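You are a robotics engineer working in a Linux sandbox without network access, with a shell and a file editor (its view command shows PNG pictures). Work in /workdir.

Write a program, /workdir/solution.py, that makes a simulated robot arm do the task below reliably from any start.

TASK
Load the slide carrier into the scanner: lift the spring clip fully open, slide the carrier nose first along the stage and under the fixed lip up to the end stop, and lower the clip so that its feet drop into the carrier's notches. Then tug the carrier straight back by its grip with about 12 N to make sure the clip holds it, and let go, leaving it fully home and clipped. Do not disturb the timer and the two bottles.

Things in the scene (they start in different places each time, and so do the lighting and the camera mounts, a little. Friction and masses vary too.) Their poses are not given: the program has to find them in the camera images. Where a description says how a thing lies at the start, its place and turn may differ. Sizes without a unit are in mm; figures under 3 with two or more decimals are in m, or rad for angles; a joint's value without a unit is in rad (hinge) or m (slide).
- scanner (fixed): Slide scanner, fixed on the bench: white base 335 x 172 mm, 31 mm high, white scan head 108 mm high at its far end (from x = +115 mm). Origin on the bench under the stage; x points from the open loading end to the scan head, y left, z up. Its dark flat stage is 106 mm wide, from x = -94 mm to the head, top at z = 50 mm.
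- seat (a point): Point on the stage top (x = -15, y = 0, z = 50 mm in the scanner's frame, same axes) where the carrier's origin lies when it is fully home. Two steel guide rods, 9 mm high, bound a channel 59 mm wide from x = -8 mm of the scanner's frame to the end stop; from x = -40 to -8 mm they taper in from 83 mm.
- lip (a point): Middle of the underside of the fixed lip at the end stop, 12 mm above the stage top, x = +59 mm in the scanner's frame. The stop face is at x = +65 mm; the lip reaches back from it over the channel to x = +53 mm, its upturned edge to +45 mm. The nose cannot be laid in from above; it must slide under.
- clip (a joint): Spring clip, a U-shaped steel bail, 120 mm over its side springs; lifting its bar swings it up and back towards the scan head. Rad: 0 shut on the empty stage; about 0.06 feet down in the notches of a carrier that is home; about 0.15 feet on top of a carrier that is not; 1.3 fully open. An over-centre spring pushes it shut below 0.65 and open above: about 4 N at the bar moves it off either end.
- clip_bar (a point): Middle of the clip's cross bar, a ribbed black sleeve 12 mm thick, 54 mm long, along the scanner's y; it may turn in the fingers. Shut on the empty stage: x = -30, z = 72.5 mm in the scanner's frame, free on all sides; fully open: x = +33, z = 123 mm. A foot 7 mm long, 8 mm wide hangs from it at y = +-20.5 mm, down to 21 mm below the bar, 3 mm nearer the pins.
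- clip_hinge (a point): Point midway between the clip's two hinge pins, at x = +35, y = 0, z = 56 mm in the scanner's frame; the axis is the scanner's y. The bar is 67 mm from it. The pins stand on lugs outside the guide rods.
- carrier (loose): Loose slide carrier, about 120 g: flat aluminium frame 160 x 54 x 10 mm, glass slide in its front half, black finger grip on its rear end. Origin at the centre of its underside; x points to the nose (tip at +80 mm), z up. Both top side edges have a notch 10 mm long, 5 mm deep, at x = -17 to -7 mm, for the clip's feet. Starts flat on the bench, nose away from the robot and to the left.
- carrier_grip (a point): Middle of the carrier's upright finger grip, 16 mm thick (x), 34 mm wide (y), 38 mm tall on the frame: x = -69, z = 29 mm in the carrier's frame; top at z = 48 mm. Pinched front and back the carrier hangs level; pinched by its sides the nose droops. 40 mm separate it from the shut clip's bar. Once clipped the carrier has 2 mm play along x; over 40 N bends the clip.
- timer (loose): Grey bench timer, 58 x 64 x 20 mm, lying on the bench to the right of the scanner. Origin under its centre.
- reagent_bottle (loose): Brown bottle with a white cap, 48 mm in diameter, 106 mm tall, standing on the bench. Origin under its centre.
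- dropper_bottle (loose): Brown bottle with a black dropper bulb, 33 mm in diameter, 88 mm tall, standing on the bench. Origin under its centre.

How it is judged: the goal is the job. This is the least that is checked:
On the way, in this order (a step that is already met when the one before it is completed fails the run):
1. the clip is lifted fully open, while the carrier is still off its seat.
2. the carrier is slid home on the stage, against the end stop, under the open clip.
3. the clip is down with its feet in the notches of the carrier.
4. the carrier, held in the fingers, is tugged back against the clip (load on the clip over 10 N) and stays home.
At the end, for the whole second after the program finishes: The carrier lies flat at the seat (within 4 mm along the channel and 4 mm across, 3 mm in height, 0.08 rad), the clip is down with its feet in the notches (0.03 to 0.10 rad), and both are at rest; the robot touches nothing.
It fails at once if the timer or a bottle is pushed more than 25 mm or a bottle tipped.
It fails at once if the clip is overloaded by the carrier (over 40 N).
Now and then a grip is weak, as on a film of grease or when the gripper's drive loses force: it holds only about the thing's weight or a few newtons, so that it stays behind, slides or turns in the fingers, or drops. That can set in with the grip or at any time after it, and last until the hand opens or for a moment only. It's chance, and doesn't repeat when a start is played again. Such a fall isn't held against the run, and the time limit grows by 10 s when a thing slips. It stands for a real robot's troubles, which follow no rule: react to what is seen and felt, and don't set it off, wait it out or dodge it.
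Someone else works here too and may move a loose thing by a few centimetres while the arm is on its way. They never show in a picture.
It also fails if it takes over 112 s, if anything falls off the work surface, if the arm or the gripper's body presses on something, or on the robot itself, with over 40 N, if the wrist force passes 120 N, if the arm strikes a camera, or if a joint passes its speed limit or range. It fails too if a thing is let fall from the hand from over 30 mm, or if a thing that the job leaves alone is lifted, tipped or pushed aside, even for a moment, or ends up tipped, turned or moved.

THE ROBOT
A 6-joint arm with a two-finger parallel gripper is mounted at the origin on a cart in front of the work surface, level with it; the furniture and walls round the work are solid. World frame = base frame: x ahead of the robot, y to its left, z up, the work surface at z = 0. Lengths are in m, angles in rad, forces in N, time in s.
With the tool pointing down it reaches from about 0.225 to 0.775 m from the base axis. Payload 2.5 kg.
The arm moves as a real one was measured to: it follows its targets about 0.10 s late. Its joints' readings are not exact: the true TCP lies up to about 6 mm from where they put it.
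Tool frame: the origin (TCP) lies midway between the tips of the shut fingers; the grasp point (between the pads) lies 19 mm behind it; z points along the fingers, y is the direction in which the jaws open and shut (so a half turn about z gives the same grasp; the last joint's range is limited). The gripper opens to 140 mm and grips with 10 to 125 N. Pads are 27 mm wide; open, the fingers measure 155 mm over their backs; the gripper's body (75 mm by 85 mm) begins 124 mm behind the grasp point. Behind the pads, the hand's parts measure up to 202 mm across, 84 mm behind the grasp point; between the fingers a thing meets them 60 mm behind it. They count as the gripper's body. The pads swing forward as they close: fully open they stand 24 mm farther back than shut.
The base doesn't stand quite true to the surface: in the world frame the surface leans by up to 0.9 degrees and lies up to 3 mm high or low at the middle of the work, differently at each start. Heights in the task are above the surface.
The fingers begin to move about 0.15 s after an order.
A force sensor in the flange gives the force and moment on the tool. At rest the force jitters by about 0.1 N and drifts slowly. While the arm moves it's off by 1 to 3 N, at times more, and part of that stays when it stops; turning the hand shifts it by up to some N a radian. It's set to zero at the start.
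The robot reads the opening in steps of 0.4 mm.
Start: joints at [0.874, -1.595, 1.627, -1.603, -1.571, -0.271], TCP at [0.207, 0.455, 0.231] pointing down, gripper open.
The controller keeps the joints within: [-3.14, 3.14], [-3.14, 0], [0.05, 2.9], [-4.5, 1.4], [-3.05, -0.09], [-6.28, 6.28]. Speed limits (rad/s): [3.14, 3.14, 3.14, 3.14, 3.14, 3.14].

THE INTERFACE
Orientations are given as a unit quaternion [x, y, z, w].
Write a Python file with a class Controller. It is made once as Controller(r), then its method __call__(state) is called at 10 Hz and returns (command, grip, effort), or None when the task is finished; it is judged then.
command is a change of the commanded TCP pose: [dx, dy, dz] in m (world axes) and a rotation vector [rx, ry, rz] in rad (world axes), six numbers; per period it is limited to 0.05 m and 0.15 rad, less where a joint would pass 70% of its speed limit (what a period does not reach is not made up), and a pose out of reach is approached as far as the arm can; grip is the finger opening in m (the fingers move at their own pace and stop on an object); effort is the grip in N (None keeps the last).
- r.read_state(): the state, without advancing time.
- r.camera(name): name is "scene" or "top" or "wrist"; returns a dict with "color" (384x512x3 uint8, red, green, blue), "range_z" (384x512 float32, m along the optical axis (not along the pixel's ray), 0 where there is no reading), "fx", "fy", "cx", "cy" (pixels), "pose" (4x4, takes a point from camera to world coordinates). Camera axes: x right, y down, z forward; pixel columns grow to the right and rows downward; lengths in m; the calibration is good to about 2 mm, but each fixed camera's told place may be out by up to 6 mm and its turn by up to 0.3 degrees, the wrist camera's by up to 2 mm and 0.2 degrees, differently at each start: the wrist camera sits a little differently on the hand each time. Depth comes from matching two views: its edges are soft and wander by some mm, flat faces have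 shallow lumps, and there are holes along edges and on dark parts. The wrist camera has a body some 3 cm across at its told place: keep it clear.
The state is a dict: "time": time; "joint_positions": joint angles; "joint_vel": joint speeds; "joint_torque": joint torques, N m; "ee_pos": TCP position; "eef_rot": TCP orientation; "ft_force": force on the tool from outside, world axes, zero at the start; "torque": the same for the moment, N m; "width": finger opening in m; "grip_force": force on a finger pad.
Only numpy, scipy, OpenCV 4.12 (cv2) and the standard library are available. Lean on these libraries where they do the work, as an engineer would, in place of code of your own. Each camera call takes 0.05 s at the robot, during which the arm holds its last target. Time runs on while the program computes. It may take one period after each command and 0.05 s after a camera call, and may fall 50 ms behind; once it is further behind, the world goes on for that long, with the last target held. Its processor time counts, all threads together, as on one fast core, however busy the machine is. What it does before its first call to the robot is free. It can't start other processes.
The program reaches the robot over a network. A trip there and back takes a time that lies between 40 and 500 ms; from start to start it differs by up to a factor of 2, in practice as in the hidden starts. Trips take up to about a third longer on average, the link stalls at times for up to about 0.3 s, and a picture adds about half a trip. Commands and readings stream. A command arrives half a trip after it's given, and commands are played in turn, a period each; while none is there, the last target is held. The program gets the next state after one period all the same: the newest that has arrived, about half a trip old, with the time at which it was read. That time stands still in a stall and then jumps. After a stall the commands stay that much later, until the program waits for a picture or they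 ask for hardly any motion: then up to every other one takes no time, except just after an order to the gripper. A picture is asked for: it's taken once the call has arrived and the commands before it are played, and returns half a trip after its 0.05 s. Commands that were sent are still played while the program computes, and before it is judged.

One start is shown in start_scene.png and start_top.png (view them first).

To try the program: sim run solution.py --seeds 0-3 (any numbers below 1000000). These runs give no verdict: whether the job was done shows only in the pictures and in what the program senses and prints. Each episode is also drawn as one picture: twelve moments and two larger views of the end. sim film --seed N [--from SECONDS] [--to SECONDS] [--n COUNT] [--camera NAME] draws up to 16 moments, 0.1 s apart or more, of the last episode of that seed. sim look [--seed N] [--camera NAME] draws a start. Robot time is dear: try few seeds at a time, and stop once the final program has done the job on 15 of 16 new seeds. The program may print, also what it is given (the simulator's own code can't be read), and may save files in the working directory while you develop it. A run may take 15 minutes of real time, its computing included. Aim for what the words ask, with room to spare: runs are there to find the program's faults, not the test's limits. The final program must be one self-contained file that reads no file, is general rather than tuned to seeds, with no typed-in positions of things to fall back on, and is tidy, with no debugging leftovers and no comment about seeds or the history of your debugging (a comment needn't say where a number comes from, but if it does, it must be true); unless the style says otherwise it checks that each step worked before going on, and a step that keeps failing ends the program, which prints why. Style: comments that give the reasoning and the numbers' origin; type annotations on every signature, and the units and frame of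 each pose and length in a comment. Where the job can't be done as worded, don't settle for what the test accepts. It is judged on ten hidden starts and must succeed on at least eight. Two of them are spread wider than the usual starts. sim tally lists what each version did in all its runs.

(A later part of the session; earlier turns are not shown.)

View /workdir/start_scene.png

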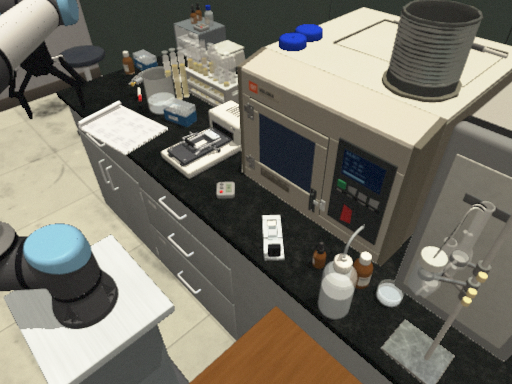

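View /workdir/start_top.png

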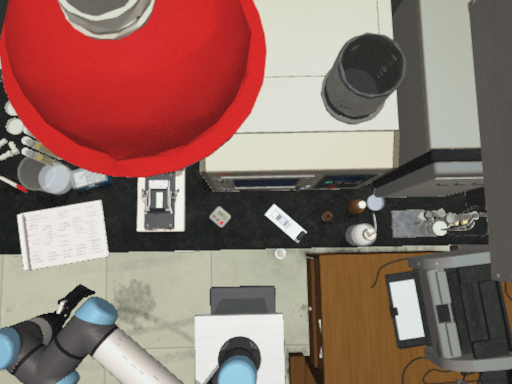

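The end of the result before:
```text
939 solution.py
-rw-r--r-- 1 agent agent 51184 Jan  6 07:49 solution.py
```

```bash
cd /workdir && sim tally --help; sim film --help; sim --help; ls -t /tmp/bash_jobs.*/ | head -20; ls data | head -50; ls dev
```

View /workdir/pics/ends.png

```bash
cd /workdir && cat solution.py | head -480
```

```bash
cd /workdir && cat solution.py | tail -n +481
```

```text
usage: sim tally [-h] [program]

positional arguments:
  program

options:
  -h, --help  show this help message and exit
usage: sim film [-h] [--seed SEED] [--from START] [--to STOP] [--n N]
                [--camera CAMERA]

options:
  -h, --help       show this help message and exit
  --seed SEED
  --from START
  --to STOP
  --n N
  --camera CAMERA
usage: sim [-h] {run,look,film,tally} ...

positional arguments:
  {run,look,film,tally}

options:
  -h, --help            show this help message and exit
1bfe9d5f6395
e1.pkl
e2.pkl
r498_215.pkl
r498_249.pkl
r520_340.pkl
r524_231.pkl
r524_326.pkl
r528_235.pkl
r528_246.pkl
r531_310.pkl
r546_201.pkl
r546_320.pkl
r547_313.pkl
r548_313.pkl
r565_279.pkl
r565_305.pkl
r581_312.pkl
r582_250.pkl
r593_281.pkl
start0.pkl
start1.pkl
start2.pkl
start21.pkl
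start22.pkl
start23.pkl
start24.pkl
start25.pkl
start26.pkl
start27.pkl
start28.pkl
start29.pkl
start3.pkl
start30.pkl
start31.pkl
start32.pkl
start33.pkl
start34.pkl
start35.pkl
start36.pkl
start37.pkl
start38.pkl
start39.pkl
start4.pkl
start40.pkl
start5.pkl
base.py
e1.py
e1_.py
e2.py
e2_.py
ev.py
go.sh
grab.py
grab2.py
inj.py
inj2.py
inj3.py
lg.py
p1.py
run.py
runi.py
show.py
t1.py
t10.py
t11.py
t12.py
t13.py
t14.py
t15.py
t16.py
t2.py
t3.py
t4.py
t5.py
t6.py
t7.py
t8.py
t9.py
tail.py
util.py
v1.py
v2.py
v3.py
v4.py
```

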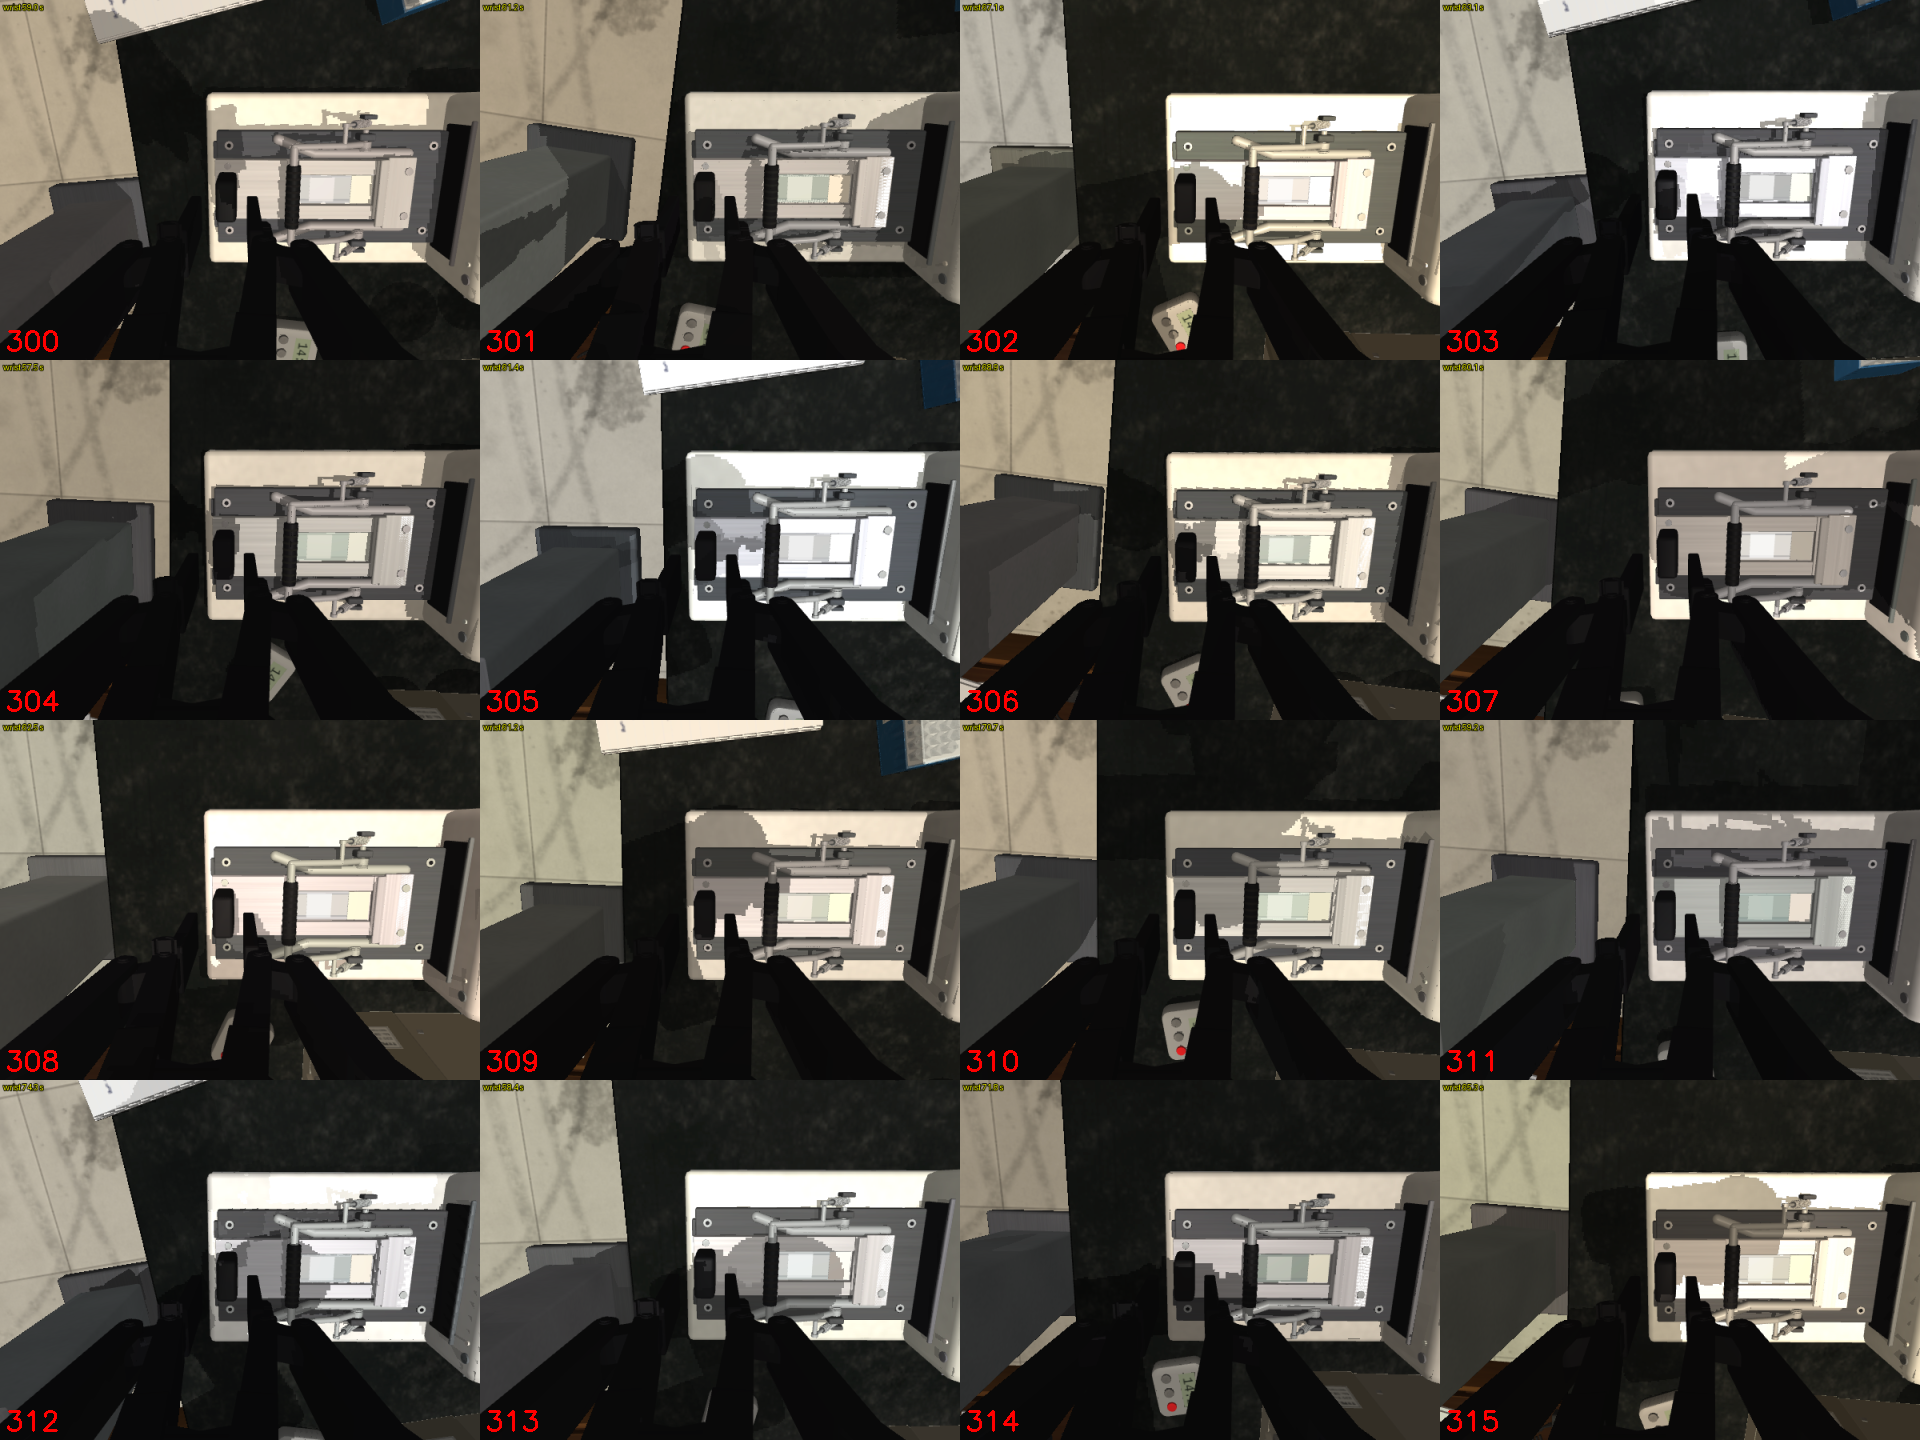

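```text
"""Load the slide carrier into the scanner, clip it down and tug-test it.

Conventions: lengths in m, angles in rad, forces in N, times in s. A pose is a 4x4 matrix that takes
points from a thing's own frame to the world frame, unless its comment names another frame.

The fixed cameras only say where to look. Whatever is touched is first measured with the wrist
camera from close by, so that the error of the joint readings is common to the camera and the
fingers and drops out. Depth gives height and tilt; the sharp colour edges give place and turn.

A reading may show a command's effect up to a second after it was given. So contacts are planned
from the pictures, the last millimetres are crept, and forces are judged with the arm at rest.
"""
from __future__ import annotations

from dataclasses import dataclass, replace
from typing import Any, Callable, Generator, Optional, Sequence

import cv2
import numpy as np
from scipy.ndimage import gaussian_filter1d, map_coordinates
from scipy.optimize import least_squares
from scipy.spatial.transform import Rotation

Array = np.ndarray
Box = tuple[float, float, float, float]  # x from, x to, y from, y to; m, in a thing's frame
Patch = tuple[Box, float]  # a box and its weight in a template
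Edge = tuple[float, float, float, float]  # x, y of its start and of its end (m); the brighter side is on its left
Order = tuple[Array, float, float]  # change of pose (m and rad, world axes), finger opening (m), effort (N)
Steps = Generator[Order, None, Any]  # a piece of the job, which yields one order a period


@dataclass(frozen=True)
class Face:
    """A flat face by which a thing is located; lengths in m, in the thing's frame."""
    height: float  # z of the face
    bare: list[Box]  # where nothing stands on it or is sunk into it
    edges: list[Edge]
    bright: bool  # whether the face itself is the brighter side of its edges


# The scanner; m, scanner frame. From the task's description, but for the ends of the base, the bare
# parts of the stage, its white window and its screws, which were measured in wrist pictures.
BASE_BOX = (-0.105, 0.230, -0.086, 0.086)
BASE_TOP = 0.031
STAGE_BOX = (-0.094, 0.115, -0.053, 0.053)
HEAD_BOX = (0.115, 0.230, -0.086, 0.086)
FAR_BOX = (0.044, 0.235, -0.090, 0.090)  # from the lip's edge on
STAGE = Face(0.050,  # only the parts that a carrier in the channel leaves in view
             [(-0.078, -0.050, 0.033, 0.049), (-0.078, -0.050, -0.049, -0.033), (0.085, 0.104, -0.030, 0.030)],
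             [(-0.090, 0.053, 0.000, 0.053), (0.055, 0.053, 0.100, 0.053),  # left side, around the clip's spring
              (0.000, -0.053, -0.090, -0.053), (0.100, -0.053, 0.055, -0.053),  # right side
              *[(x + side * 0.0038, y - side * 0.0016, x + side * 0.0038, y + side * 0.0016)  # screws' ends
                for x in (-0.083, 0.097) for y in (-0.040, 0.040) for side in (-1, 1)]],
             bright=False)
WINDOW = [(0.033, 0.011, -0.019, 0.011), (-0.019, -0.011, 0.033, -0.011),
          (0.035, -0.009, 0.035, 0.009), (-0.021, 0.009, -0.021, -0.009)]
EMPTY_STAGE = replace(STAGE, bare=STAGE.bare + [(-0.078, -0.050, -0.033, 0.033), (-0.015, 0.038, -0.022, 0.022)],
                      edges=STAGE.edges + WINDOW)
SEAT = np.array([-0.015, 0.0, STAGE.height])
HINGE = np.array([0.035, 0.0, 0.056])
BAR_SHUT = np.array([-0.030, 0.0, 0.0725])
BAR_RADIUS = 0.006
CLIP_OPEN = 1.3  # rad
CLIP_LATCHED = (0.025, 0.105)  # rad: about halfway from 0.06 to an empty stage's 0, and to 0.15 on top of the carrier
# Where the carrier is laid on the stage. Its nose is 7 mm short of the lip, and it lies safely if it
# has to be let go: its weight, roughly 35 mm behind its origin by the wrist's moment, is over the stage.
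LANDING = np.array([-0.042, 0.0, STAGE.height])

# The carrier; m, carrier frame. From the task's description, but for the slide's recess and the
# green bands on the slide, which were measured in wrist pictures.
FRAME_BOX = (-0.080, 0.080, -0.027, 0.027)
GRIP_BOX = (-0.077, -0.061, -0.017, 0.017)
GRIP_TOP = 0.048
GRIP_THICKNESS = 0.016
FRAME = Face(0.010,
             [(-0.055, -0.022, -0.023, 0.023), (-0.002, 0.076, 0.017, 0.024),
              (-0.002, 0.076, -0.024, -0.017), (0.064, 0.076, -0.024, 0.024)],
             [(0.077, 0.027, -0.004, 0.027), (-0.020, 0.027, -0.077, 0.027),  # left side, around the notch
              (-0.004, -0.027, 0.077, -0.027), (-0.055, -0.027, -0.020, -0.027),  # right side
              (0.080, -0.024, 0.080, 0.024), (-0.080, 0.025, -0.080, 0.012),  # nose and tail
              (-0.007, 0.025, -0.007, 0.016), (-0.007, -0.016, -0.007, -0.025),  # the notches' front walls
              (-0.004, 0.0135, 0.038, 0.0135),  # recess
              (0.0025, 0.010, 0.0025, -0.008), (0.0245, -0.008, 0.0245, 0.010), (0.039, 0.010, 0.039, -0.008)],  # bands
             bright=True)
NOSE = np.array([0.080, 0.0, 0.0])
PINCH = np.array([-0.069, 0.0, 0.016])  # TCP on the grip: as deep as leaves 6 mm between fingertip and frame

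# The hand. The tips of the fully open fingers, m, tool frame: 27 mm wide, 140 mm apart, 24 mm behind the TCP.
FINGERTIPS = Face(-0.024, [],
                  [(-0.010, -0.070, 0.0135, -0.070), (0.0135, -0.071, 0.0135, -0.0755),
                   (0.0135, 0.070, -0.010, 0.070), (0.0135, 0.0755, 0.0135, 0.071)],
                  bright=False)
# The tool's axes in the frame of what it holds: pointing down, the jaws along x, the camera on the
# left, which is the side away from the bottles.
UPRIGHT = np.array([[0, 1, 0, 0], [1, 0, 0, 0], [0, 0, -1, 0], [0, 0, 0, 1]], float)
NARROW = 0.032  # m, an opening at which a finger fits the 40 mm between the grip and the shut bar
WIDE = 0.045  # m, the opening round the free carrier's grip
BAR_EFFORT = 18.0  # N, several times the 4 N that the clip needs
CARRIER_EFFORT = 35.0  # N, well above the tug
CLEAR_Z = 0.150  # m, world: the TCP's height for travel, above the open clip (0.129) and the bottles (0.106)
REACH_BOX = (0.20, 0.95, -0.70, 0.70)  # m, world: what the arm reaches ahead of it, and the scanner's length beyond
PERIOD = 0.1  # s
STIFFNESS = 7000.0  # N/m, of arm and fingers together: 5500 was measured against the clip, 9000 against the end stop
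# N at the wrist. Sliding the clipped carrier was measured to take about 4 N, part of it on the stage,
# so this leaves about 12 N on the clip.
TUG = 14.2
ATTEMPTS = 5


class Setback(Exception):
    """A step didn't work, but may be tried again."""


class Failure(Exception):
    """The job can't be finished."""


# ---------------------------------------------------------------------------------------- geometry

def pose(xyz: Sequence[float] = (0, 0, 0), rotvec: Sequence[float] = (0, 0, 0)) -> Array:
    """The pose with origin xyz (m) and rotation vector rotvec (rad), both in its parent's frame."""
    result = np.eye(4)
    result[:3, :3] = Rotation.from_rotvec(rotvec).as_matrix()
    result[:3, 3] = xyz
    return result


def apply(frame: Array, points: Array) -> Array:
    """Points (m, ... x 3) taken from a frame to its parent."""
    return points @ frame[:3, :3].T + frame[:3, 3]


def relative(frame: Array, other: Array) -> Array:
    """The pose `other` as seen from `frame`; both are given in the same parent frame."""
    return np.linalg.inv(frame) @ other


def turn_of(frame: Array) -> Array:
    """A pose's rotation vector (rad, parent's axes)."""
    return Rotation.from_matrix(frame[:3, :3]).as_rotvec()


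def yaw_of(frame: Array) -> float:
    """The heading (rad) of a pose's x axis in its parent's frame."""
    return float(np.arctan2(frame[1, 0], frame[0, 0]))


def is_near(frame: Array, other: Array, distance: float | Sequence[float], angle: float) -> bool:
    """Whether two poses agree within a distance (m, along each of the first one's axes) and an angle (rad)."""
    gap = relative(frame, other)
    return bool((np.abs(gap[:3, 3]) < distance).all() and np.linalg.norm(turn_of(gap)) < angle)


def inside(points: Array, box: Box) -> Array:
    """Which points (m, in the box's frame) lie over the box."""
    x, y = points[..., 0], points[..., 1]
    return (x > box[0]) & (x < box[1]) & (y > box[2]) & (y < box[3])


def grown(box: Box, margin: float) -> Box:
    """The box with a margin (m) all round."""
    return box[0] - margin, box[1] + margin, box[2] - margin, box[3] + margin


def around(frame: Array, radius: float) -> Box:
    """The world box within a radius (m) of a pose's origin."""
    return grown((frame[0, 3], frame[0, 3], frame[1, 3], frame[1, 3]), radius)


def bar_at(angle: float) -> Array:
    """The middle of the clip's bar (m, scanner frame) at a clip angle (rad)."""
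    return apply(pose(HINGE, (0, angle, 0)), BAR_SHUT - HINGE)


def hand_at(frame: Array, point: Sequence[float], lean: float = 0.0) -> Array:
    """The pose of the hand with its TCP at a point (m) of a frame, leaning (rad) from upright to the frame's left."""
    return frame @ pose(point, (-lean, 0, 0)) @ UPRIGHT


def ease(duration: float) -> Array:
    """Per period, the share of a move of some duration (s) that starts and ends at rest. Peak speed: 1.5 x the mean."""
    time = np.linspace(0, 1, int(np.ceil(duration / PERIOD)) + 2)[1:]
    return time * time * (3 - 2 * time)


def line(start: Array, end: Array, speed: float) -> list[Array]:
    """Poses, one a period, straight from start to end within a speed (m/s), 1 m/s^2 and 1 rad/s."""
    gap = relative(start, end)
    length, turn = np.linalg.norm(gap[:3, 3]), turn_of(gap)
    duration = max(1.5 * length / speed, np.sqrt(6 * length), 1.5 * np.linalg.norm(turn))
    return [start @ pose(share * gap[:3, 3], share * turn) for share in ease(duration)]


# -------------------------------------------------------------------------------------- perception

class Picture:
    """One camera picture with its depth as points."""

    def __init__(self, raw: dict[str, Any], camera: Optional[Array] = None) -> None:
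        """camera: the camera's pose, where it is known better than the picture tells it."""
        self.pose = raw["pose"] if camera is None else camera  # camera to world
        self.focal = np.array([raw["fx"], raw["fy"]])  # pixels
        self.centre = np.array([raw["cx"], raw["cy"]])  # pixels
        self.grey = cv2.cvtColor(raw["color"], cv2.COLOR_RGB2GRAY).astype(np.float32)
        self.has_depth = raw["range_z"] > 0  # the pixels that the points come from
        row, column = np.nonzero(self.has_depth)
        depth = raw["range_z"][row, column, None]
        rays = (np.c_[column, row] - self.centre) / self.focal
        self.points = apply(self.pose, np.hstack([rays * depth, depth]))  # m, world

    def shade_at(self, points: Array) -> Array:
        """The grey values where points (m, world) appear; NaN outside the picture."""
        local = apply(np.linalg.inv(self.pose), points)
        pixel = local[..., :2] / local[..., 2:] * self.focal + self.centre
        return map_coordinates(self.grey, [pixel[..., 1], pixel[..., 0]], order=1, cval=np.nan)


class Grid:
    """Square cells over a box in the world's xy plane; rows run along x, columns along y."""

    def __init__(self, box: Box, cell: float) -> None:
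        self.cell = cell  # m
        self.corner = np.array([box[0], box[2]])  # m, world
        self.shape = (int((box[1] - box[0]) / cell), int((box[3] - box[2]) / cell))

    def mean(self, points: Array, values: Array) -> Array:
        """Per cell the mean value of the points (m, world) over it; 0 where there are none."""
        index = np.floor((points[:, :2] - self.corner) / self.cell).astype(int)
        keep = ((index >= 0) & (index < self.shape)).all(1)
        flat, size = np.ravel_multi_index(index[keep].T, self.shape), np.prod(self.shape)
        total, count = np.bincount(flat, values[keep], size), np.bincount(flat, minlength=size)
        return (total / np.maximum(count, 1)).reshape(self.shape).astype(np.float32)

    def match(self, layers: list[tuple[Array, list[Patch]]], yaws: Array) -> Optional[Array]:
        """Slide templates over their maps, at each of some yaws (rad). Later patches cover earlier ones.

        Returns the best pose, at world z = 0, or None if it scores under 0.4 of a perfect match.
        """
        reach = max(np.hypot(np.abs(box[:2]).max(), np.abs(box[2:]).max()) for _, t in layers for box, _ in t)
        axis = np.arange(-int(reach / self.cell), int(reach / self.cell) + 1) * self.cell
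        offsets = np.stack(np.meshgrid(axis, axis, indexing="ij"), -1)
        best, best_score = None, 0.4
        for yaw in yaws:
            local = offsets @ pose(rotvec=(0, 0, yaw))[:2, :2]
            score, weight = 0.0, 0.0
            for values, template in layers:
                kernel = np.zeros(local.shape[:2], np.float32)
                for box, value in template:
                    kernel[inside(local, box)] = value
                score += cv2.filter2D(values, -1, kernel, borderType=cv2.BORDER_CONSTANT)
                weight += np.abs(kernel).sum()
            peak = np.unravel_index(np.argmax(score), self.shape)
            if score[peak] / weight > best_score:
                best = pose((*(self.corner + np.add(peak, 0.5) * self.cell), 0), (0, 0, yaw))
                best_score = score[peak] / weight
        return best


def match_scanner(points: Array, grid: Grid, yaws: Array) -> Optional[Array]:
    """The scanner's rough pose, from its three steps of height in points (m, world)."""
    points = points[(points[:, 2] > -0.02) & (points[:, 2] < 0.12)]  # neither the floor nor what hangs above it
    levels = ((0.020, [(grown(BASE_BOX, 0.025), -2), (BASE_BOX, 1)]),  # each height (m) lies between two steps
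              (0.042, [(grown(BASE_BOX, 0.010), -1), (STAGE_BOX, 1), (HEAD_BOX, 1)]),
              (0.088, [(BASE_BOX, -1), (HEAD_BOX, 1)]))
    return grid.match([(grid.mean(points, np.sign(points[:, 2] - z)), template) for z, template in levels], yaws)


def on_scanner(points: Array, scanner: Array) -> Array:
    """Which points (m, world) belong to the scanner itself, as far as its shape tells."""
    local = apply(np.linalg.inv(scanner), points)
    solids = ((BASE_BOX, BASE_TOP), (STAGE_BOX, STAGE.height))
    below = [inside(local, grown(box, 0.003)) & (local[:, 2] < top + 0.004) for box, top in solids]
    return np.any(below, 0) | inside(local, FAR_BOX)


def match_carrier(points: Array, plate: Array, scanner: Array, grid: Grid, yaws: Array) -> Optional[Array]:
    """The carrier's rough pose: a plate with a narrow, raised grip at one end. It may lie on the scanner.

    plate says for each of the points (m, world) how much it looks like the plate, from -1 to 1.
    """
    low = (points[:, 2] > -0.02) & (points[:, 2] < 0.125)
    points = points[low]
    plate = np.where(on_scanner(points, scanner), -1, plate[low])
    # A top-hat filter leaves of the heights what is narrower than 30 mm. Empty cells count as high, so as not to
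    # cut wide things into narrow ones.
    heights, seen = grid.mean(points, points[:, 2]), grid.mean(points, np.ones(len(points)))
    relief = cv2.morphologyEx(heights + 1 - seen, cv2.MORPH_TOPHAT, np.ones((int(0.030 / grid.cell) | 1,) * 2))
    post = np.clip((relief - 0.010) / 0.008, -1, 1) * seen
    found = grid.match([(grid.mean(points, plate), [(grown(FRAME_BOX, 0.010), -0.7), (FRAME_BOX, 1), (GRIP_BOX, 0)]),
                        (post, [(GRIP_BOX, 3)])], yaws)
    if found is None:
        return None
    top = points[(plate > 0) & inside(apply(np.linalg.inv(found), points), FRAME_BOX)]
    return found @ pose((0, 0, np.median(top[:, 2]) - FRAME.height)) if len(top) else None


def spot_carrier(picture: Picture, scanner: Array, yaws: Array) -> Optional[Array]:
    """The carrier's rough pose from the top camera, whose depth is too coarse for a 10 mm plate.

    It shows as a bright strip about 15 pixels wide. Glare lifts the dark bench, so only local contrast counts.
    """
    contrast = cv2.morphologyEx(picture.grey, cv2.MORPH_TOPHAT, np.ones((25, 25)))[picture.has_depth]
    return match_carrier(picture.points, np.clip((contrast - 42) / 18, -1, 1), scanner, Grid(REACH_BOX, 0.005), yaws)


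def fit_plane(points: Array, frame: Array, face: Face, reach: float, turn: bool) -> Optional[Array]:
    """The pose raised, and tilted if `turn`, so that its face lies in the points (m, world) within reach (m) of it."""
    local = apply(np.linalg.inv(frame), points)
    local = local[np.abs(local[:, 2] - face.height) < reach]
    local = local[np.any([inside(local, box) for box in face.bare], 0)]
    if len(local) < 150:
        return None
    design, rise = np.c_[local[:, :2] * turn, np.ones(len(local))], local[:, 2] - face.height
    residual = rise - np.median(rise)
    for _ in range(12):  # Cauchy weights at the depth's noise, about 1 mm
        weight = 1 / np.hypot(1, residual / 0.001)
        plane = np.linalg.lstsq(design * weight[:, None], rise * weight, rcond=None)[0]
        residual = rise - design @ plane
    tilt = np.arctan([plane[1], -plane[0], 0])
    return frame @ pose((0, 0, face.height + plane[2]), tilt) @ pose((0, 0, -face.height))


def fit_edges(picture: Picture, frame: Array, face: Face, reach: float, turn: bool) -> tuple[Array, float]:
    """The pose slid, and turned if `turn`, so that its face's edges lie on the picture's within reach (m) of them.

    Also returns the share of the outline that then fits within 0.8 mm, which is about a pixel.
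    """
    spots, normals = [], []  # m, the thing's frame; the normals point off the face
    sign = -1 if face.bright else 1
    for x0, y0, x1, y1 in face.edges:
        length = np.hypot(x1 - x0, y1 - y0)
        count = int(length / 0.0015) + 1
        spots.append(np.linspace((x0, y0, face.height), (x1, y1, face.height), count))
        normals.append(np.tile(sign * np.array([y0 - y1, x1 - x0, 0]) / length, (count, 1)))
    spots, normals = np.vstack(spots), np.vstack(normals)
    across = np.arange(-reach, reach, 0.0002)
    profiles = picture.shade_at(apply(frame, spots[:, None] + across[:, None] * normals[:, None]))
    slopes = sign * np.nan_to_num(gaussian_filter1d(profiles, 2.0, axis=1, order=1, mode="nearest"))
    # Going off the face, its own edge is the first clear step; side walls and shadows make further
    # ones. A slope of 2 is a step of about 15 grey levels, several times the noise.
    clear = slopes > np.maximum(2.0, 0.22 * slopes.max(1, keepdims=True))
    peaks = clear[:, :-1] & (slopes[:, :-1] >= slopes[:, 1:])
    found = peaks.any(1)
    if found.sum() < 20:
        return frame, 0.0
    shift = across[peaks.argmax(1)][found]
    design = np.c_[normals[:, :2], np.cross(spots, normals)[:, 2] * turn][found]
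    fit = least_squares(lambda move: design @ move - shift, np.zeros(3), jac=lambda _: design,
                        loss="cauchy", f_scale=reach / 4, x_scale=[1, 1, 15], gtol=1e-12)
    share = np.sum(np.abs(fit.fun) < 0.0008) / len(spots)
    return frame @ pose((*fit.x[:2], 0), (0, 0, fit.x[2] * turn)), float(share)


def refine(picture: Picture, frame: Optional[Array], face: Face, passes: Sequence[tuple[float, float]],
           least_share: float, turn: bool = True) -> Optional[Array]:
    """A rough pose made exact by one of its faces; None unless the least share of the outline fits.

    Each pass gives its reach (m) for the plane and for the edges.
    """
    if frame is None:
        return None
    points = picture.points[inside(picture.points, around(frame, 0.12))]
    share = 0.0
    for plane_reach, edge_reach in passes:
        frame = fit_plane(points, frame, face, plane_reach, turn)
        if frame is None:
            return None
        frame, share = fit_edges(picture, frame, face, edge_reach, turn)
    return frame if share > least_share else None


def find_scanner(picture: Picture, guess: Array) -> Optional[Array]:
    """The scanner's pose from a wrist picture of its empty stage and a guess from the fixed cameras."""
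    rough = match_scanner(picture.points[::3], Grid(around(guess, 0.20), 0.004),
                          yaw_of(guess) + np.linspace(-0.12, 0.12, 9))
    return refine(picture, rough, EMPTY_STAGE, ((0.015, 0.009), (0.004, 0.005), (0.003, 0.002)), 0.6)


def track_scanner(picture: Picture, scanner: Array) -> Array:
    """The scanner's pose as it seems from this picture's place; the one given if too little of it shows.

    Through the errors of the joint readings it seems to move by about 2 mm for each 100 mm of travel.
    """
    seen = refine(picture, scanner, STAGE, ((0.005, 0.005), (0.003, 0.002)), 0.2, turn=False)
    return scanner if seen is None else seen


def with_grip(picture: Picture, carrier: Optional[Array]) -> Optional[Array]:
    """The carrier's pose, or None if the picture shows its frame, or what it lies on, where that puts the grip.

    The black grip itself may give no depth when it is in shadow, so its top isn't demanded.
    """
    if carrier is None:
        return None
    local = apply(np.linalg.inv(carrier), picture.points)
    heights = local[inside(local, grown(GRIP_BOX, -0.002)), 2]
    on_top = np.sum(np.abs(heights - GRIP_TOP) < 0.007)
    on_frame = np.sum((heights > -0.008) & (heights < FRAME.height + 0.005))  # not what shows under a lifted carrier
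    return carrier if on_frame < max(30, on_top / 3) else None  # a clear view has several hundred points there


def find_carrier(picture: Picture, scanner: Array, guess: Array) -> Optional[Array]:
    """The carrier's pose from a wrist picture. It may lie tilted, 80 mm from the guess and turned by 0.6 rad."""
    region = around(guess, 0.17)
    points = picture.points[inside(picture.points, region)]
    bench = fit_plane(points[::10], np.eye(4), Face(0.0, [region], [], bright=False), 0.020, turn=True)
    if bench is None:
        return None
    raised = np.sign(apply(np.linalg.inv(bench), points)[:, 2] - 0.004)  # the notches' floor, its lowest part, is 5 mm up
    rough = match_carrier(points, raised, scanner, Grid(region, 0.0025), yaw_of(guess) + np.linspace(-0.6, 0.6, 21))
    passes = ((0.030, 0.008), (0.005, 0.005), (0.003, 0.003), (0.003, 0.002))
    return with_grip(picture, refine(picture, rough, FRAME, passes, 0.45))


def track_carrier(picture: Picture, scanner: Array, guess: Array) -> Optional[Array]:
    """The carrier's pose from a wrist picture, looked for at the guess first and then round about."""
    seen = with_grip(picture, refine(picture, guess, FRAME, ((0.005, 0.005), (0.003, 0.003), (0.003, 0.002)), 0.45))
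    return find_carrier(picture, scanner, guess) if seen is None else seen


def measure_clip(picture: Picture, scanner: Array) -> Optional[float]:
    """The clip's angle (rad): the one at which the near side of the bar meets the most depth points."""
    local = apply(np.linalg.inv(scanner), picture.points)
    swing = np.linalg.norm(local[:, ::2] - HINGE[::2], axis=1) - np.linalg.norm(BAR_SHUT - HINGE)
    local = local[(np.abs(swing) < 0.010) & (local[:, 2] > 0.068)]  # above the carrier and the guide rods
    # The sleeve counts between the feet. In shadow it may give no depth, so the bare steel
    # beyond its ends counts too; that measures about 7 mm thick in wrist pictures.
    sleeve, steel = np.abs(local[:, 1]) < 0.015, np.abs(np.abs(local[:, 1]) - 0.034) < 0.004
    radius = np.where(sleeve, BAR_RADIUS, 0.0034)[sleeve | steel]
    local, eye = local[sleeve | steel, ::2], relative(scanner, picture.pose)[:3:2, 3]  # m, the scanner's x and z
    angles = np.arange(-0.06, CLIP_OPEN + 0.1, 0.005)
    scores = []
    for angle in angles:
        bar = bar_at(angle)[::2]
        spokes = local - bar
        misfit = np.linalg.norm(spokes, axis=1) - radius
        scores.append(np.exp(-(misfit / 0.0015) ** 2)[spokes @ (eye - bar) > 0].sum())
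    return float(angles[np.argmax(scores)]) if max(scores) > 40 else None  # a clear view scores a few hundred


# ------------------------------------------------------------------------------------------ motion

class Arm:
    """Moves, grips and looks. It keeps the commanded pose, since orders are changes to that."""

    def __init__(self, robot: Any) -> None:
        self.robot = robot
        self.state = robot.read_state()
        self.target = self.reading()  # commanded pose of the hand
        self.opening = self.state["width"]  # m
        self.effort = BAR_EFFORT  # N
        self.correction = np.eye(4)  # true pose of the wrist camera in the frame of its told pose

    def reading(self) -> Array:
        """The hand's pose in the newest state."""
        return pose(self.state["ee_pos"], Rotation.from_quat(self.state["eef_rot"]).as_rotvec())

    def force(self) -> Array:
        """The newest force on the tool (N, world axes). Its zero wanders by several N, so only changes count."""
        return self.state["ft_force"]

    def calibrate(self) -> None:
        """Shift the wrist camera so that it sees the open fingertips where they are.

        Its mount is out by up to 2 mm, and the pads clear the clip's feet by only 3 mm.
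        """
        picture, hand = Picture(self.robot.camera("wrist")), self.reading()
        seen, share = fit_edges(picture, hand, FINGERTIPS, 0.005, turn=False)
        if share > 0.4:
            self.correction = relative(picture.pose, pose(hand[:3, 3] - seen[:3, 3]) @ picture.pose)

    def order(self, target: Array) -> Order:
        """The order that takes the commanded pose to a target pose."""
        change = np.r_[target[:3, 3] - self.target[:3, 3], turn_of(target @ np.linalg.inv(self.target))]
        self.target = target
        return change, self.opening, self.effort

    def hold(self, periods: int) -> Steps:
        """Stay in place."""
        for _ in range(periods):
```

```text
            yield self.order(self.target)

    def follow(self, path: list[Array], stop: Callable[[], bool] = lambda: False, limit: float = 30.0) -> Steps:
        """Go through poses, one a period; returns whether the end was reached before stop() held.

        If the force changes by more than the limit (N), backs out to where that was felt and raises a Setback.
        """
        zero = self.force()
        for target in path:
            if np.linalg.norm(self.force() - zero) > limit:
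                for back in line(self.target, self.reading(), 0.3):
                    yield self.order(back)
                yield from self.rest()
                raise Setback("the hand ran into something")
            if stop():
                return False
            yield self.order(target)
        return True

    def move(self, target: Array, speed: float = 0.35) -> Steps:
        """Go straight to a pose within a speed (m/s)."""
        yield from self.follow(line(self.target, target, speed))

    def shift(self, offset: Array, speed: float = 0.35) -> Steps:
        """Go by an offset (m, world axes) within a speed (m/s)."""
        yield from self.move(pose(offset) @ self.target, speed)

    def rise(self, height: float) -> Steps:
        """Go straight up until the TCP is at least at a height (m, world)."""
        if self.target[2, 3] < height - 0.002:
            above = pose((0, 0, height - self.target[2, 3])) @ self.target
            yield from self.follow(line(self.target, above, 0.35), limit=np.inf)  # leaving a contact changes the force too

    def creep(self, offset: Array, speed: float, stop: Callable[[], bool]) -> Steps:
        """Go by at most an offset (m, world axes) at a steady speed (m/s), until stop() holds."""
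        count = int(np.linalg.norm(offset) / speed / PERIOD) + 1
        yield from self.follow([pose(offset * i / count) @ self.target for i in range(1, count + 1)], stop)

    def rest(self) -> Steps:
        """Wait until the state shows the arm at rest after all orders so far; returns the raw wrist picture.

        A picture is only taken once the orders before it are played, so this holds at any delay.
        """
        yield from self.hold(3)  # the arm follows about 0.1 s late, and idle periods may be skipped
        raw = self.robot.camera("wrist")
        self.state = self.robot.read_state()
        return raw

    def look(self) -> Steps:
        """Come to rest and return a wrist picture."""
        raw = yield from self.rest()
        return Picture(raw, raw["pose"] @ self.correction)

    def holds(self, thickness: float) -> bool:
        """Whether the fingers press with about their effort on something of a thickness (m)."""
        return abs(self.state["width"] - thickness) < 0.004 and self.state["grip_force"] > 0.5 * self.effort

    def pinch(self, thickness: float, effort: float, name: str) -> Steps:
        """Close the fingers with an effort (N) on something of a thickness (m).

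        Returns the force (N, world axes) that closing them put on the tool.
        """
        yield from self.hold(1)
        self.opening, self.effort = 0.0, effort
        free = self.force()
        for _ in range(20):  # 2 s: the fingers' 0.4 s, the longest trip and a stall, with room to spare
            yield from self.hold(1)
            if self.state["width"] > thickness + 0.010:
                free = self.force()
            if self.holds(thickness):
                yield from self.hold(1)
                return self.force() - free
        raise Setback(f"the fingers got no firm hold of the {name}")

    def release(self, opening: float) -> Steps:
        """Open the fingers to an opening (m) and wait for them."""
        self.opening = opening
        for _ in range(20):
            if self.state["width"] > opening - 0.006:
                return
            yield from self.hold(1)
        raise Failure("the fingers don't open")


# --------------------------------------------------------------------------------------------- job

class Controller:
    """The job, step by step. Each step checks its result and is tried again if that is bad."""

    def __init__(self, r: Any) -> None:
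        self.robot = r
        self.arm = Arm(r)
        self.start = self.arm.target  # the hand's pose in which the arm hides nothing from the fixed cameras
        self.scanner = np.eye(4)  # its pose as measured from above the shut bar
        self.carrier = np.eye(4)  # its last known pose
        self.clip = 0.0  # rad, its angle as last seen; NaN once the hand has been at it
        self.clip_frame = np.eye(4)  # the scanner's pose as it seemed in that picture
        self.steps = self.run()

    def __call__(self, state: dict[str, Any]) -> Optional[Order]:
        self.arm.state = state
        return next(self.steps, None)

    def run(self) -> Steps:
        """The whole job."""
        try:
            self.survey()
            yield from self.attempt(self.locate_scanner)
            for _ in range(ATTEMPTS):
                yield from self.attempt(self.open_clip)
                yield from self.attempt(self.load_carrier)
                yield from self.attempt(self.shut_clip)
                if self.latched() and (yield from self.attempt(self.tug)):
                    print("Done: the carrier is home and clipped, and it held the tug.")
                    return
                print(f"The clip, at {self.clip:.2f} rad, doesn't hold the carrier at its seat: loading it again.")
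            raise Failure("the clip never held the carrier")
        except Failure as failure:
            print(f"Stopped: {failure}.")

    def attempt(self, step: Callable[[], Steps]) -> Steps:
        """Run a step until it works and return its result. After a setback the hand lets go, so that it grips afresh."""
        for _ in range(ATTEMPTS):
            try:
                return (yield from step())
            except Setback as setback:
                print(f"{self.arm.state['time']:.1f} s, {step.__name__}: {setback}.")
                yield from self.arm.release(NARROW)
        raise Failure(f"{step.__name__} didn't work in {ATTEMPTS} attempts")

    # Finding things

    def survey(self) -> None:
        """Place the scanner and the carrier to about 10 mm with the fixed cameras."""
        self.arm.calibrate()
        top, scene = Picture(self.robot.camera("top")), Picture(self.robot.camera("scene"))
        # The scanner's loading end faces the robot.
        scanner = match_scanner(np.vstack([top.points, scene.points]), Grid(REACH_BOX, 0.008), np.arange(-0.7, 0.71, 0.07))
        if scanner is None:
            raise Failure("the scanner isn't in the pictures")
        self.scanner = scanner
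        self.place_carrier(top, np.arange(-0.2, 1.8, 0.1))  # its nose points away and to the left

    def place_carrier(self, top: Picture, yaws: Array) -> None:
        """Place the carrier, which has one of some yaws (rad, world), in a picture from the top camera."""
        carrier = spot_carrier(top, self.scanner, yaws)
        if carrier is None:
            raise Failure("the carrier isn't to be seen on the bench")
        self.carrier = carrier

    def locate_scanner(self) -> Steps:
        """Measure the scanner from above the shut bar, the fingers a little to the right to bare the stage."""
        self.arm.opening = NARROW
        yield from self.arm.move(hand_at(self.scanner, (BAR_SHUT[0], -0.020, 0.130)))
        picture = yield from self.arm.look()
        scanner = find_scanner(picture, self.scanner)
        if scanner is None:
            self.scanner = self.scanner @ pose((0, -0.012, 0))  # the next look has other shadows and other glare
            raise Setback("the stage can't be made out")
        self.scanner = scanner
        self.read_clip(picture)

    def read_clip(self, picture: Picture) -> None:
        """Measure the clip's angle in a picture."""
        self.clip_frame = track_scanner(picture, self.scanner)
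        angle = measure_clip(picture, self.clip_frame)
        if angle is None:
            raise Setback("the clip's bar can't be seen")
        self.clip = angle

    def latched(self) -> bool:
        """Whether the clip was last seen with its feet in the notches."""
        return CLIP_LATCHED[0] < self.clip < CLIP_LATCHED[1]

    def go_over(self, target: Array) -> Steps:
        """Rise clear of the clip and the bottles and go to a pose of the hand that is as high."""
        yield from self.arm.rise(min(CLEAR_Z, target[2, 3]))
        yield from self.arm.move(target)

    # The clip

    def view_clip(self) -> Steps:
        """Measure the clip from 30 mm over the place of its open bar."""
        yield from self.go_over(hand_at(self.scanner, bar_at(CLIP_OPEN) + (0, 0, 0.030)))
        self.read_clip((yield from self.arm.look()))

    def take_bar(self, angle: float, depth: float) -> Steps:
        """Pinch the bar, which is at an angle (rad), between its feet, the fingertips a depth (m) below its middle."""
        arm = self.arm
        arm.opening = NARROW
        self.clip = np.nan
        over = hand_at(self.clip_frame, bar_at(angle) + (0, 0, 0.030))
        if np.linalg.norm(arm.target[:2, 3] - over[:2, 3]) > 0.04:
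            yield from self.go_over(pose((0, 0, max(0, CLEAR_Z - over[2, 3]))) @ over)
        if not is_near(arm.target, over, 0.005, 0.02):
            yield from arm.move(over)
        yield from arm.move(hand_at(self.clip_frame, bar_at(angle) - (0, 0, depth)), 0.07)
        load = yield from arm.pinch(2 * BAR_RADIUS, BAR_EFFORT, "bar")
        # The bar draws the hand towards its true place; moving the arc there keeps the load off the hinge.
        self.clip_frame = self.clip_frame @ pose((np.clip(load @ self.scanner[:3, 0] / STIFFNESS, -0.002, 0.002), 0, 0))

    def open_clip(self) -> Steps:
        """Swing the clip fully open."""
        arm = self.arm
        if np.isnan(self.clip):
            yield from self.view_clip()
        if self.clip < CLIP_OPEN - 0.1:
            start = max(self.clip, 0.0)
            # The fingertips stay 6 mm above the stage, or above a carrier that lies under the clip.
            floor = STAGE.height + FRAME.height * (start > CLIP_LATCHED[0])
            depth = min(0.016, bar_at(start)[2] - floor - 0.006)
            yield from self.take_bar(start, depth)
            for angle in start + (CLIP_OPEN - start) * ease(2.4):
                # The bar turns with the clip, so it rolls down the pad that pushes it by its radius per
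                # rad. The hand rises as much until the spring takes over, or it would jam the bar
                # against the hinge. Once the bar can be pushed, the pinch eases to a loose fork, which
                # lets it roll and still keeps the spring from slamming it open.
                if angle > 0.35:
                    arm.opening = 2 * BAR_RADIUS + 0.003
                rolled = BAR_RADIUS * min(angle - start, 0.75)
                yield from arm.follow([hand_at(self.clip_frame, bar_at(angle) + (0, 0, rolled - depth))])
            yield from arm.hold(1)
            yield from arm.release(NARROW)
        yield from self.view_clip()
        if self.clip < CLIP_OPEN - 0.1:
            raise Setback(f"the clip is at {self.clip:.2f} rad, not open")

    def shut_clip(self) -> Steps:
        """Lower the clip onto the carrier and look whether its feet went into the notches."""
        arm = self.arm
        if np.isnan(self.clip):
            yield from self.view_clip()
        if self.clip > 0.3:
            depth = 0.011  # m: the fingertips end 6 mm above the carrier
            start = CLIP_OPEN if self.clip > CLIP_OPEN - 0.1 else self.clip
            yield from self.take_bar(start, depth)
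            # Swing it down to just above 0.15 rad, where the feet would land on a carrier that isn't home.
            # From there creep, feeling for that, to just short of the notches' floor; the spring does the rest.
            yield from arm.follow([hand_at(self.clip_frame, bar_at(angle) - (0, 0, depth))
                                   for angle in start + (0.17 - start) * ease(2.4)])
            yield from arm.rest()
            zero = arm.force()
            last_bit = self.scanner[:3, :3] @ (bar_at(0.08) - bar_at(0.17))  # m, world axes
            yield from arm.creep(last_bit, 0.002, lambda: (arm.force() - zero)[2] > 6)
            yield from arm.hold(1)
            yield from arm.release(NARROW)
        yield from self.view_seat()
        if self.clip > 0.3:
            raise Setback(f"the clip is at {self.clip:.2f} rad, not down")

    def view_seat(self) -> Steps:
        """Measure the clip and the carrier from 20 mm over the seated carrier's grip."""
        yield from self.go_over(hand_at(self.scanner, SEAT + (PINCH[0], 0, GRIP_TOP + 0.020)))
        picture = yield from self.arm.look()
        self.read_clip(picture)
        seat = self.clip_frame @ pose(SEAT)
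        carrier = track_carrier(picture, self.clip_frame, seat)
        # Feet in the notches hold the carrier at its seat, which is the surer sign when glare hides its edges.
        if self.latched() and (carrier is None or not is_near(seat, carrier, (0.002, 0.003, 0.002), 0.05)):
            carrier = seat
        if carrier is not None:
            self.carrier = carrier

    # The carrier

    def in_channel(self) -> bool:
        """Whether the carrier was last seen flat on the stage, in line between the guide rods."""
        return is_near(self.scanner @ pose((LANDING + SEAT) / 2), self.carrier, (0.025, 0.006, 0.004), 0.07)

    def load_carrier(self) -> Steps:
        """Bring the carrier from wherever it lies to the end stop and let go of it."""
        yield from self.take_carrier()
        if not self.in_channel():
            place = self.carrier
            yield from self.lift_carrier()
            yield from self.carry(place)
        yield from self.slide_home()
        yield from self.arm.release(NARROW)

    @staticmethod
    def check_takeable(carrier: Array) -> None:
        """End the job if a carrier at this pose would swing the hand or its camera into the bench or the furniture."""
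        # Rad, world: a lean of 0.6, and 1.7 either way from the usual heading, are a judgement of what is safe.
        if carrier[2, 2] < np.cos(0.6) or not -1.2 < yaw_of(carrier) < 2.2:
            raise Failure("the carrier leans or is turned too far for the hand to take it safely")

    def take_carrier(self) -> Steps:
        """Find the carrier and pinch its grip front and back, so that it hangs level."""
        arm = self.arm
        arm.opening = WIDE
        self.check_takeable(self.carrier)
        grip = apply(self.carrier, PINCH)
        # The hand leaves the scanner by its loading end, since furniture stands beside its far part.
        exit_pose = hand_at(self.scanner, (BASE_BOX[0] - 0.030, 0, CLEAR_Z))
        if arm.target[0, 3] > exit_pose[0, 3] + 0.03 and np.linalg.norm(arm.target[:2, 3] - grip[:2]) > 0.15:
            yield from self.go_over(exit_pose)
        # A carrier that lies across the bench may have its grip within the hand's half-width of the furniture
        # behind. Leaning 0.2 rad about the jaws' axis takes the hand's body 30 mm away and keeps the pads flat.
        lean = float(np.clip(0.5 * (yaw_of(self.carrier) - 0.8), 0.0, 0.2))
        yield from self.go_over(hand_at(pose((*grip[:2], 0), (0, 0, yaw_of(self.carrier))), (0, 0, CLEAR_Z), lean))
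        picture = yield from arm.look()
        carrier = track_carrier(picture, self.scanner, self.carrier)
        if carrier is None:
            yield from arm.move(self.start)
            yield from arm.hold(3)
            self.place_carrier(Picture(self.robot.camera("top")), np.arange(-np.pi, np.pi, 0.1))
            raise Setback("the carrier wasn't where it was thought to be")
        # Someone may move it while the hand comes down, so look again from just over the grip until it stays put.
        for _ in range(ATTEMPTS):
            if carrier is None:
                raise Setback("the carrier can't be seen from close by")
            self.check_takeable(carrier)
            self.carrier = carrier
            yield from arm.move(hand_at(carrier, (PINCH[0], 0, GRIP_TOP + 0.012), lean), 0.2)
            carrier = track_carrier((yield from arm.look()), self.scanner, carrier)
            if carrier is not None and is_near(self.carrier, carrier, 0.005, 0.05):
                self.carrier = carrier
                dip = 0.0135 * np.sin(lean)  # m, of the corner of a pad 27 mm wide
                yield from arm.move(hand_at(carrier, PINCH + (0, 0, dip), lean), 0.07)
                yield from arm.pinch(GRIP_THICKNESS, CARRIER_EFFORT, "carrier's grip")
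                return
        raise Setback("the carrier doesn't stay put")

    def check_carrier(self, expected: Array) -> Steps:
        """Measure the carrier, which should be in the hand at a pose.

        Returns whether it has kept its place in the fingers, and the scanner's pose as it seems from here.
        """
        picture = yield from self.arm.look()
        carrier = track_carrier(picture, self.scanner, expected)
        self.carrier = expected if carrier is None else carrier
        if self.arm.state["width"] < GRIP_THICKNESS / 2:
            raise Setback("the carrier slipped out of the fingers")
        return carrier is not None and is_near(expected, carrier, 0.003, 0.04), track_scanner(picture, self.scanner)

    def set_down(self, place: Array) -> Steps:
        """Lower the carrier until its grip end is where it would be at a pose, so that it can be gripped afresh."""
        foot = PINCH * (1, 1, 0)  # m, carrier frame: the underside below the grip
        path = line(self.arm.target, pose(apply(place, foot) - apply(self.carrier, foot)) @ self.arm.target, 0.04)
        zero = self.arm.force()
        self.carrier = place
        yield from self.arm.follow(path, lambda: (self.arm.force() - zero)[2] > 8)
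        raise Setback("the carrier couldn't be carried safely and was set down")

    def lift_carrier(self) -> Steps:
        """Lift the carrier, off the bench by over twice the timer's height, and draw it back from what is ahead of it."""
        place = self.carrier
        offset = np.array([-0.012, 0, np.clip(STAGE.height + 0.022 - place[2, 3], 0.020, 0.045)])  # m, world axes
        # It is drawn back late, once it is above a timer that may lie close beside it.
        yield from self.arm.follow([pose(offset * (share ** 3, 0, share)) @ self.arm.target for share in ease(0.7)])
        kept, _ = yield from self.check_carrier(pose(offset) @ place)
        if not (kept and self.arm.holds(GRIP_THICKNESS)):
            yield from self.set_down(place)

    def way_to_landing(self) -> list[Array]:
        """The carrier's poses, one a period, from where it is held to 20 mm over its landing, 11 mm above the rods."""
        # The way is planned for the nose, which passes closest to the furniture and to the open clip.
        nose = self.carrier @ pose(NOSE)
        over = self.scanner @ pose(LANDING + NOSE + (0, 0, 0.020))
        behind = over @ pose((-0.025, 0, 0))  # the nose at x = 0.013, where it can swing past the clip's arms at 0.03
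        # Until it is beside the scanner, 45 mm off its right side, the carrier keeps its heading, and its
        # nose goes no further ahead than where it was lifted: only that much of the bench is known to be free.
        beside = apply(behind, np.array([-0.008, max(BASE_BOX[2] - 0.045, relative(behind, nose)[1, 3]), 0]))  # m, world
        beside[0] = min(beside[0], nose[0, 3])
        stops = [nose, pose(beside, (0, 0, yaw_of(nose))), behind, over]
        if is_near(over, nose, (0.04, 0.010, 0.02), 0.15):  # it was lifted off the stage, between the clip's arms
            stops = [nose, over]
        return [step @ pose(-NOSE) for start, end in zip(stops, stops[1:]) for step in line(start, end, 0.25)]

    def carry(self, place: Array) -> Steps:
        """Carry the carrier, lifted from a pose, to its landing and lower it to just above the stage."""
        arm = self.arm
        hand = relative(self.carrier, arm.target)  # the hand's pose in the carrier's frame
        path = [step @ hand for step in self.way_to_landing()]
        try:
            arrived = yield from arm.follow(path, lambda: arm.state["width"] < GRIP_THICKNESS / 2)
        except Setback:  # the way is blocked: don't let go in mid-air, take it back to where it lay
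            reached = int(np.argmin([np.linalg.norm(step[:3, 3] - arm.target[:3, 3]) for step in path]))
            yield from arm.follow(path[reached::-1], limit=np.inf)
            return (yield from self.set_down(place))
        if not arrived:
            # It fell a moment before that was felt: 30 mm back along the way, which runs to the left.
            self.carrier = pose((0, -0.030, 0)) @ arm.reading() @ np.linalg.inv(hand)
            raise Setback("the carrier dropped on the way")
        kept, scanner = yield from self.check_carrier(arm.target @ np.linalg.inv(hand))
        if not kept:
            yield from self.set_down(scanner @ pose(LANDING))
        low = scanner @ pose(LANDING + (0, 0, 0.0015))
        yield from arm.move(low @ relative(self.carrier, arm.target), 0.04)
        self.carrier = low

    def slide_home(self) -> Steps:
        """Slide the held carrier along the stage and under the lip until the end stop is felt."""
        arm = self.arm
        kept, scanner = yield from self.check_carrier(self.carrier)
        if not (kept and self.in_channel()):
            raise Setback("the carrier isn't held in line on the stage")
        hand = relative(self.carrier, arm.target)  # the hand's pose in the carrier's frame
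        start = relative(scanner, self.carrier)[0, 3]  # m, the scanner's x
        # From the landing, the hand goes a third of the way to where the scanner was first measured,
        # so a third of the scanner's seeming shift between the two is added.
        ahead = pose((self.scanner[:3, 3] - scanner[:3, 3]) / 3) @ scanner
        on_stage = STAGE.height - 0.0003  # m: a few N on the stage keep the nose under the lip
        yield from arm.move(scanner @ pose((start, 0, on_stage)) @ hand, 0.02)
        yield from arm.move(ahead @ pose((max(start, SEAT[0] - 0.002), 0, on_stage)) @ hand, 0.018)
        yield from self.push_home(arm.force(), 7.0, 0.008)
        _, scanner = yield from self.check_carrier(arm.reading() @ np.linalg.inv(hand))
        if not is_near(scanner @ pose(SEAT), self.carrier, (0.0025, 0.0035, 0.002), 0.06):
            raise Setback("the carrier isn't flat at its seat")

    def push_home(self, zero: Array, push: float, most: float) -> Steps:
        """Creep forward by at most a length (m) until the force differs by a push (N) from its zero (N, world axes)."""
        forward = self.scanner[:3, 0]
        # At 1.5 mm/s the force overshoots by under 15 N in a second's delay.
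        yield from self.arm.creep(most * forward, 0.0015, lambda: (zero - self.arm.force()) @ forward > push)

    def tug(self) -> Steps:
        """Tug the carrier back against the clip, push it home and let go; returns whether it is then still clipped."""
        arm = self.arm
        if not is_near(arm.target, hand_at(self.carrier, (PINCH[0], 0, GRIP_TOP + 0.020)), 0.01, 0.1):
            yield from self.view_seat()
        if not self.latched():
            return False
        # Aim at the middle of the carrier's 2 mm of play, so that closing loads neither the stop nor the clip.
        grasp = hand_at(self.carrier, PINCH - (0.0005, 0, 0))
        yield from arm.move(grasp, 0.07)
        yield from arm.rest()
        zero, forward = arm.force(), self.scanner[:3, 0]
        yield from arm.pinch(GRIP_THICKNESS, CARRIER_EFFORT, "carrier's grip")

        def pull() -> float:
            """The force (N) with which the carrier holds the hand back."""
            return float((arm.force() - zero) @ forward)

        def room() -> float:
            """How much further (m) the hand may go back: the play, the arm's slack and its give at under 30 N."""
            return 0.006 + float((arm.target[:3, 3] - grasp[:3, 3]) @ forward)

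        # Creep through the play, stop early because of the delay, and make up the rest in steps, each felt at rest.
        yield from arm.creep(-0.004 * forward, 0.0013, lambda: pull() > 5 or not arm.holds(GRIP_THICKNESS))
        for _ in range(6):
            yield from arm.rest()
            if pull() > TUG or room() < 0.0001 or not arm.holds(GRIP_THICKNESS):
                break
            yield from arm.shift(-min((TUG + 1.0 - pull()) / STIFFNESS, room()) * forward)
        tugged, firm = pull(), arm.holds(GRIP_THICKNESS)
        yield from arm.move(grasp, 0.01)
        yield from arm.rest()
        yield from self.push_home(zero, 10.0, 0.004)  # about twice what sliding it forward under the clip takes
        yield from arm.rest()
        pushed = -pull()
        yield from arm.release(NARROW)
        yield from self.view_seat()
        if not self.latched():
            return False
        if tugged < TUG or pushed < 8.0 or not firm:
            raise Setback(f"the grip gave way, after a tug of {tugged:.1f} N and a push home of {pushed:.1f} N")
        print(f"Tugged with {tugged:.1f} N.")
        return True
```

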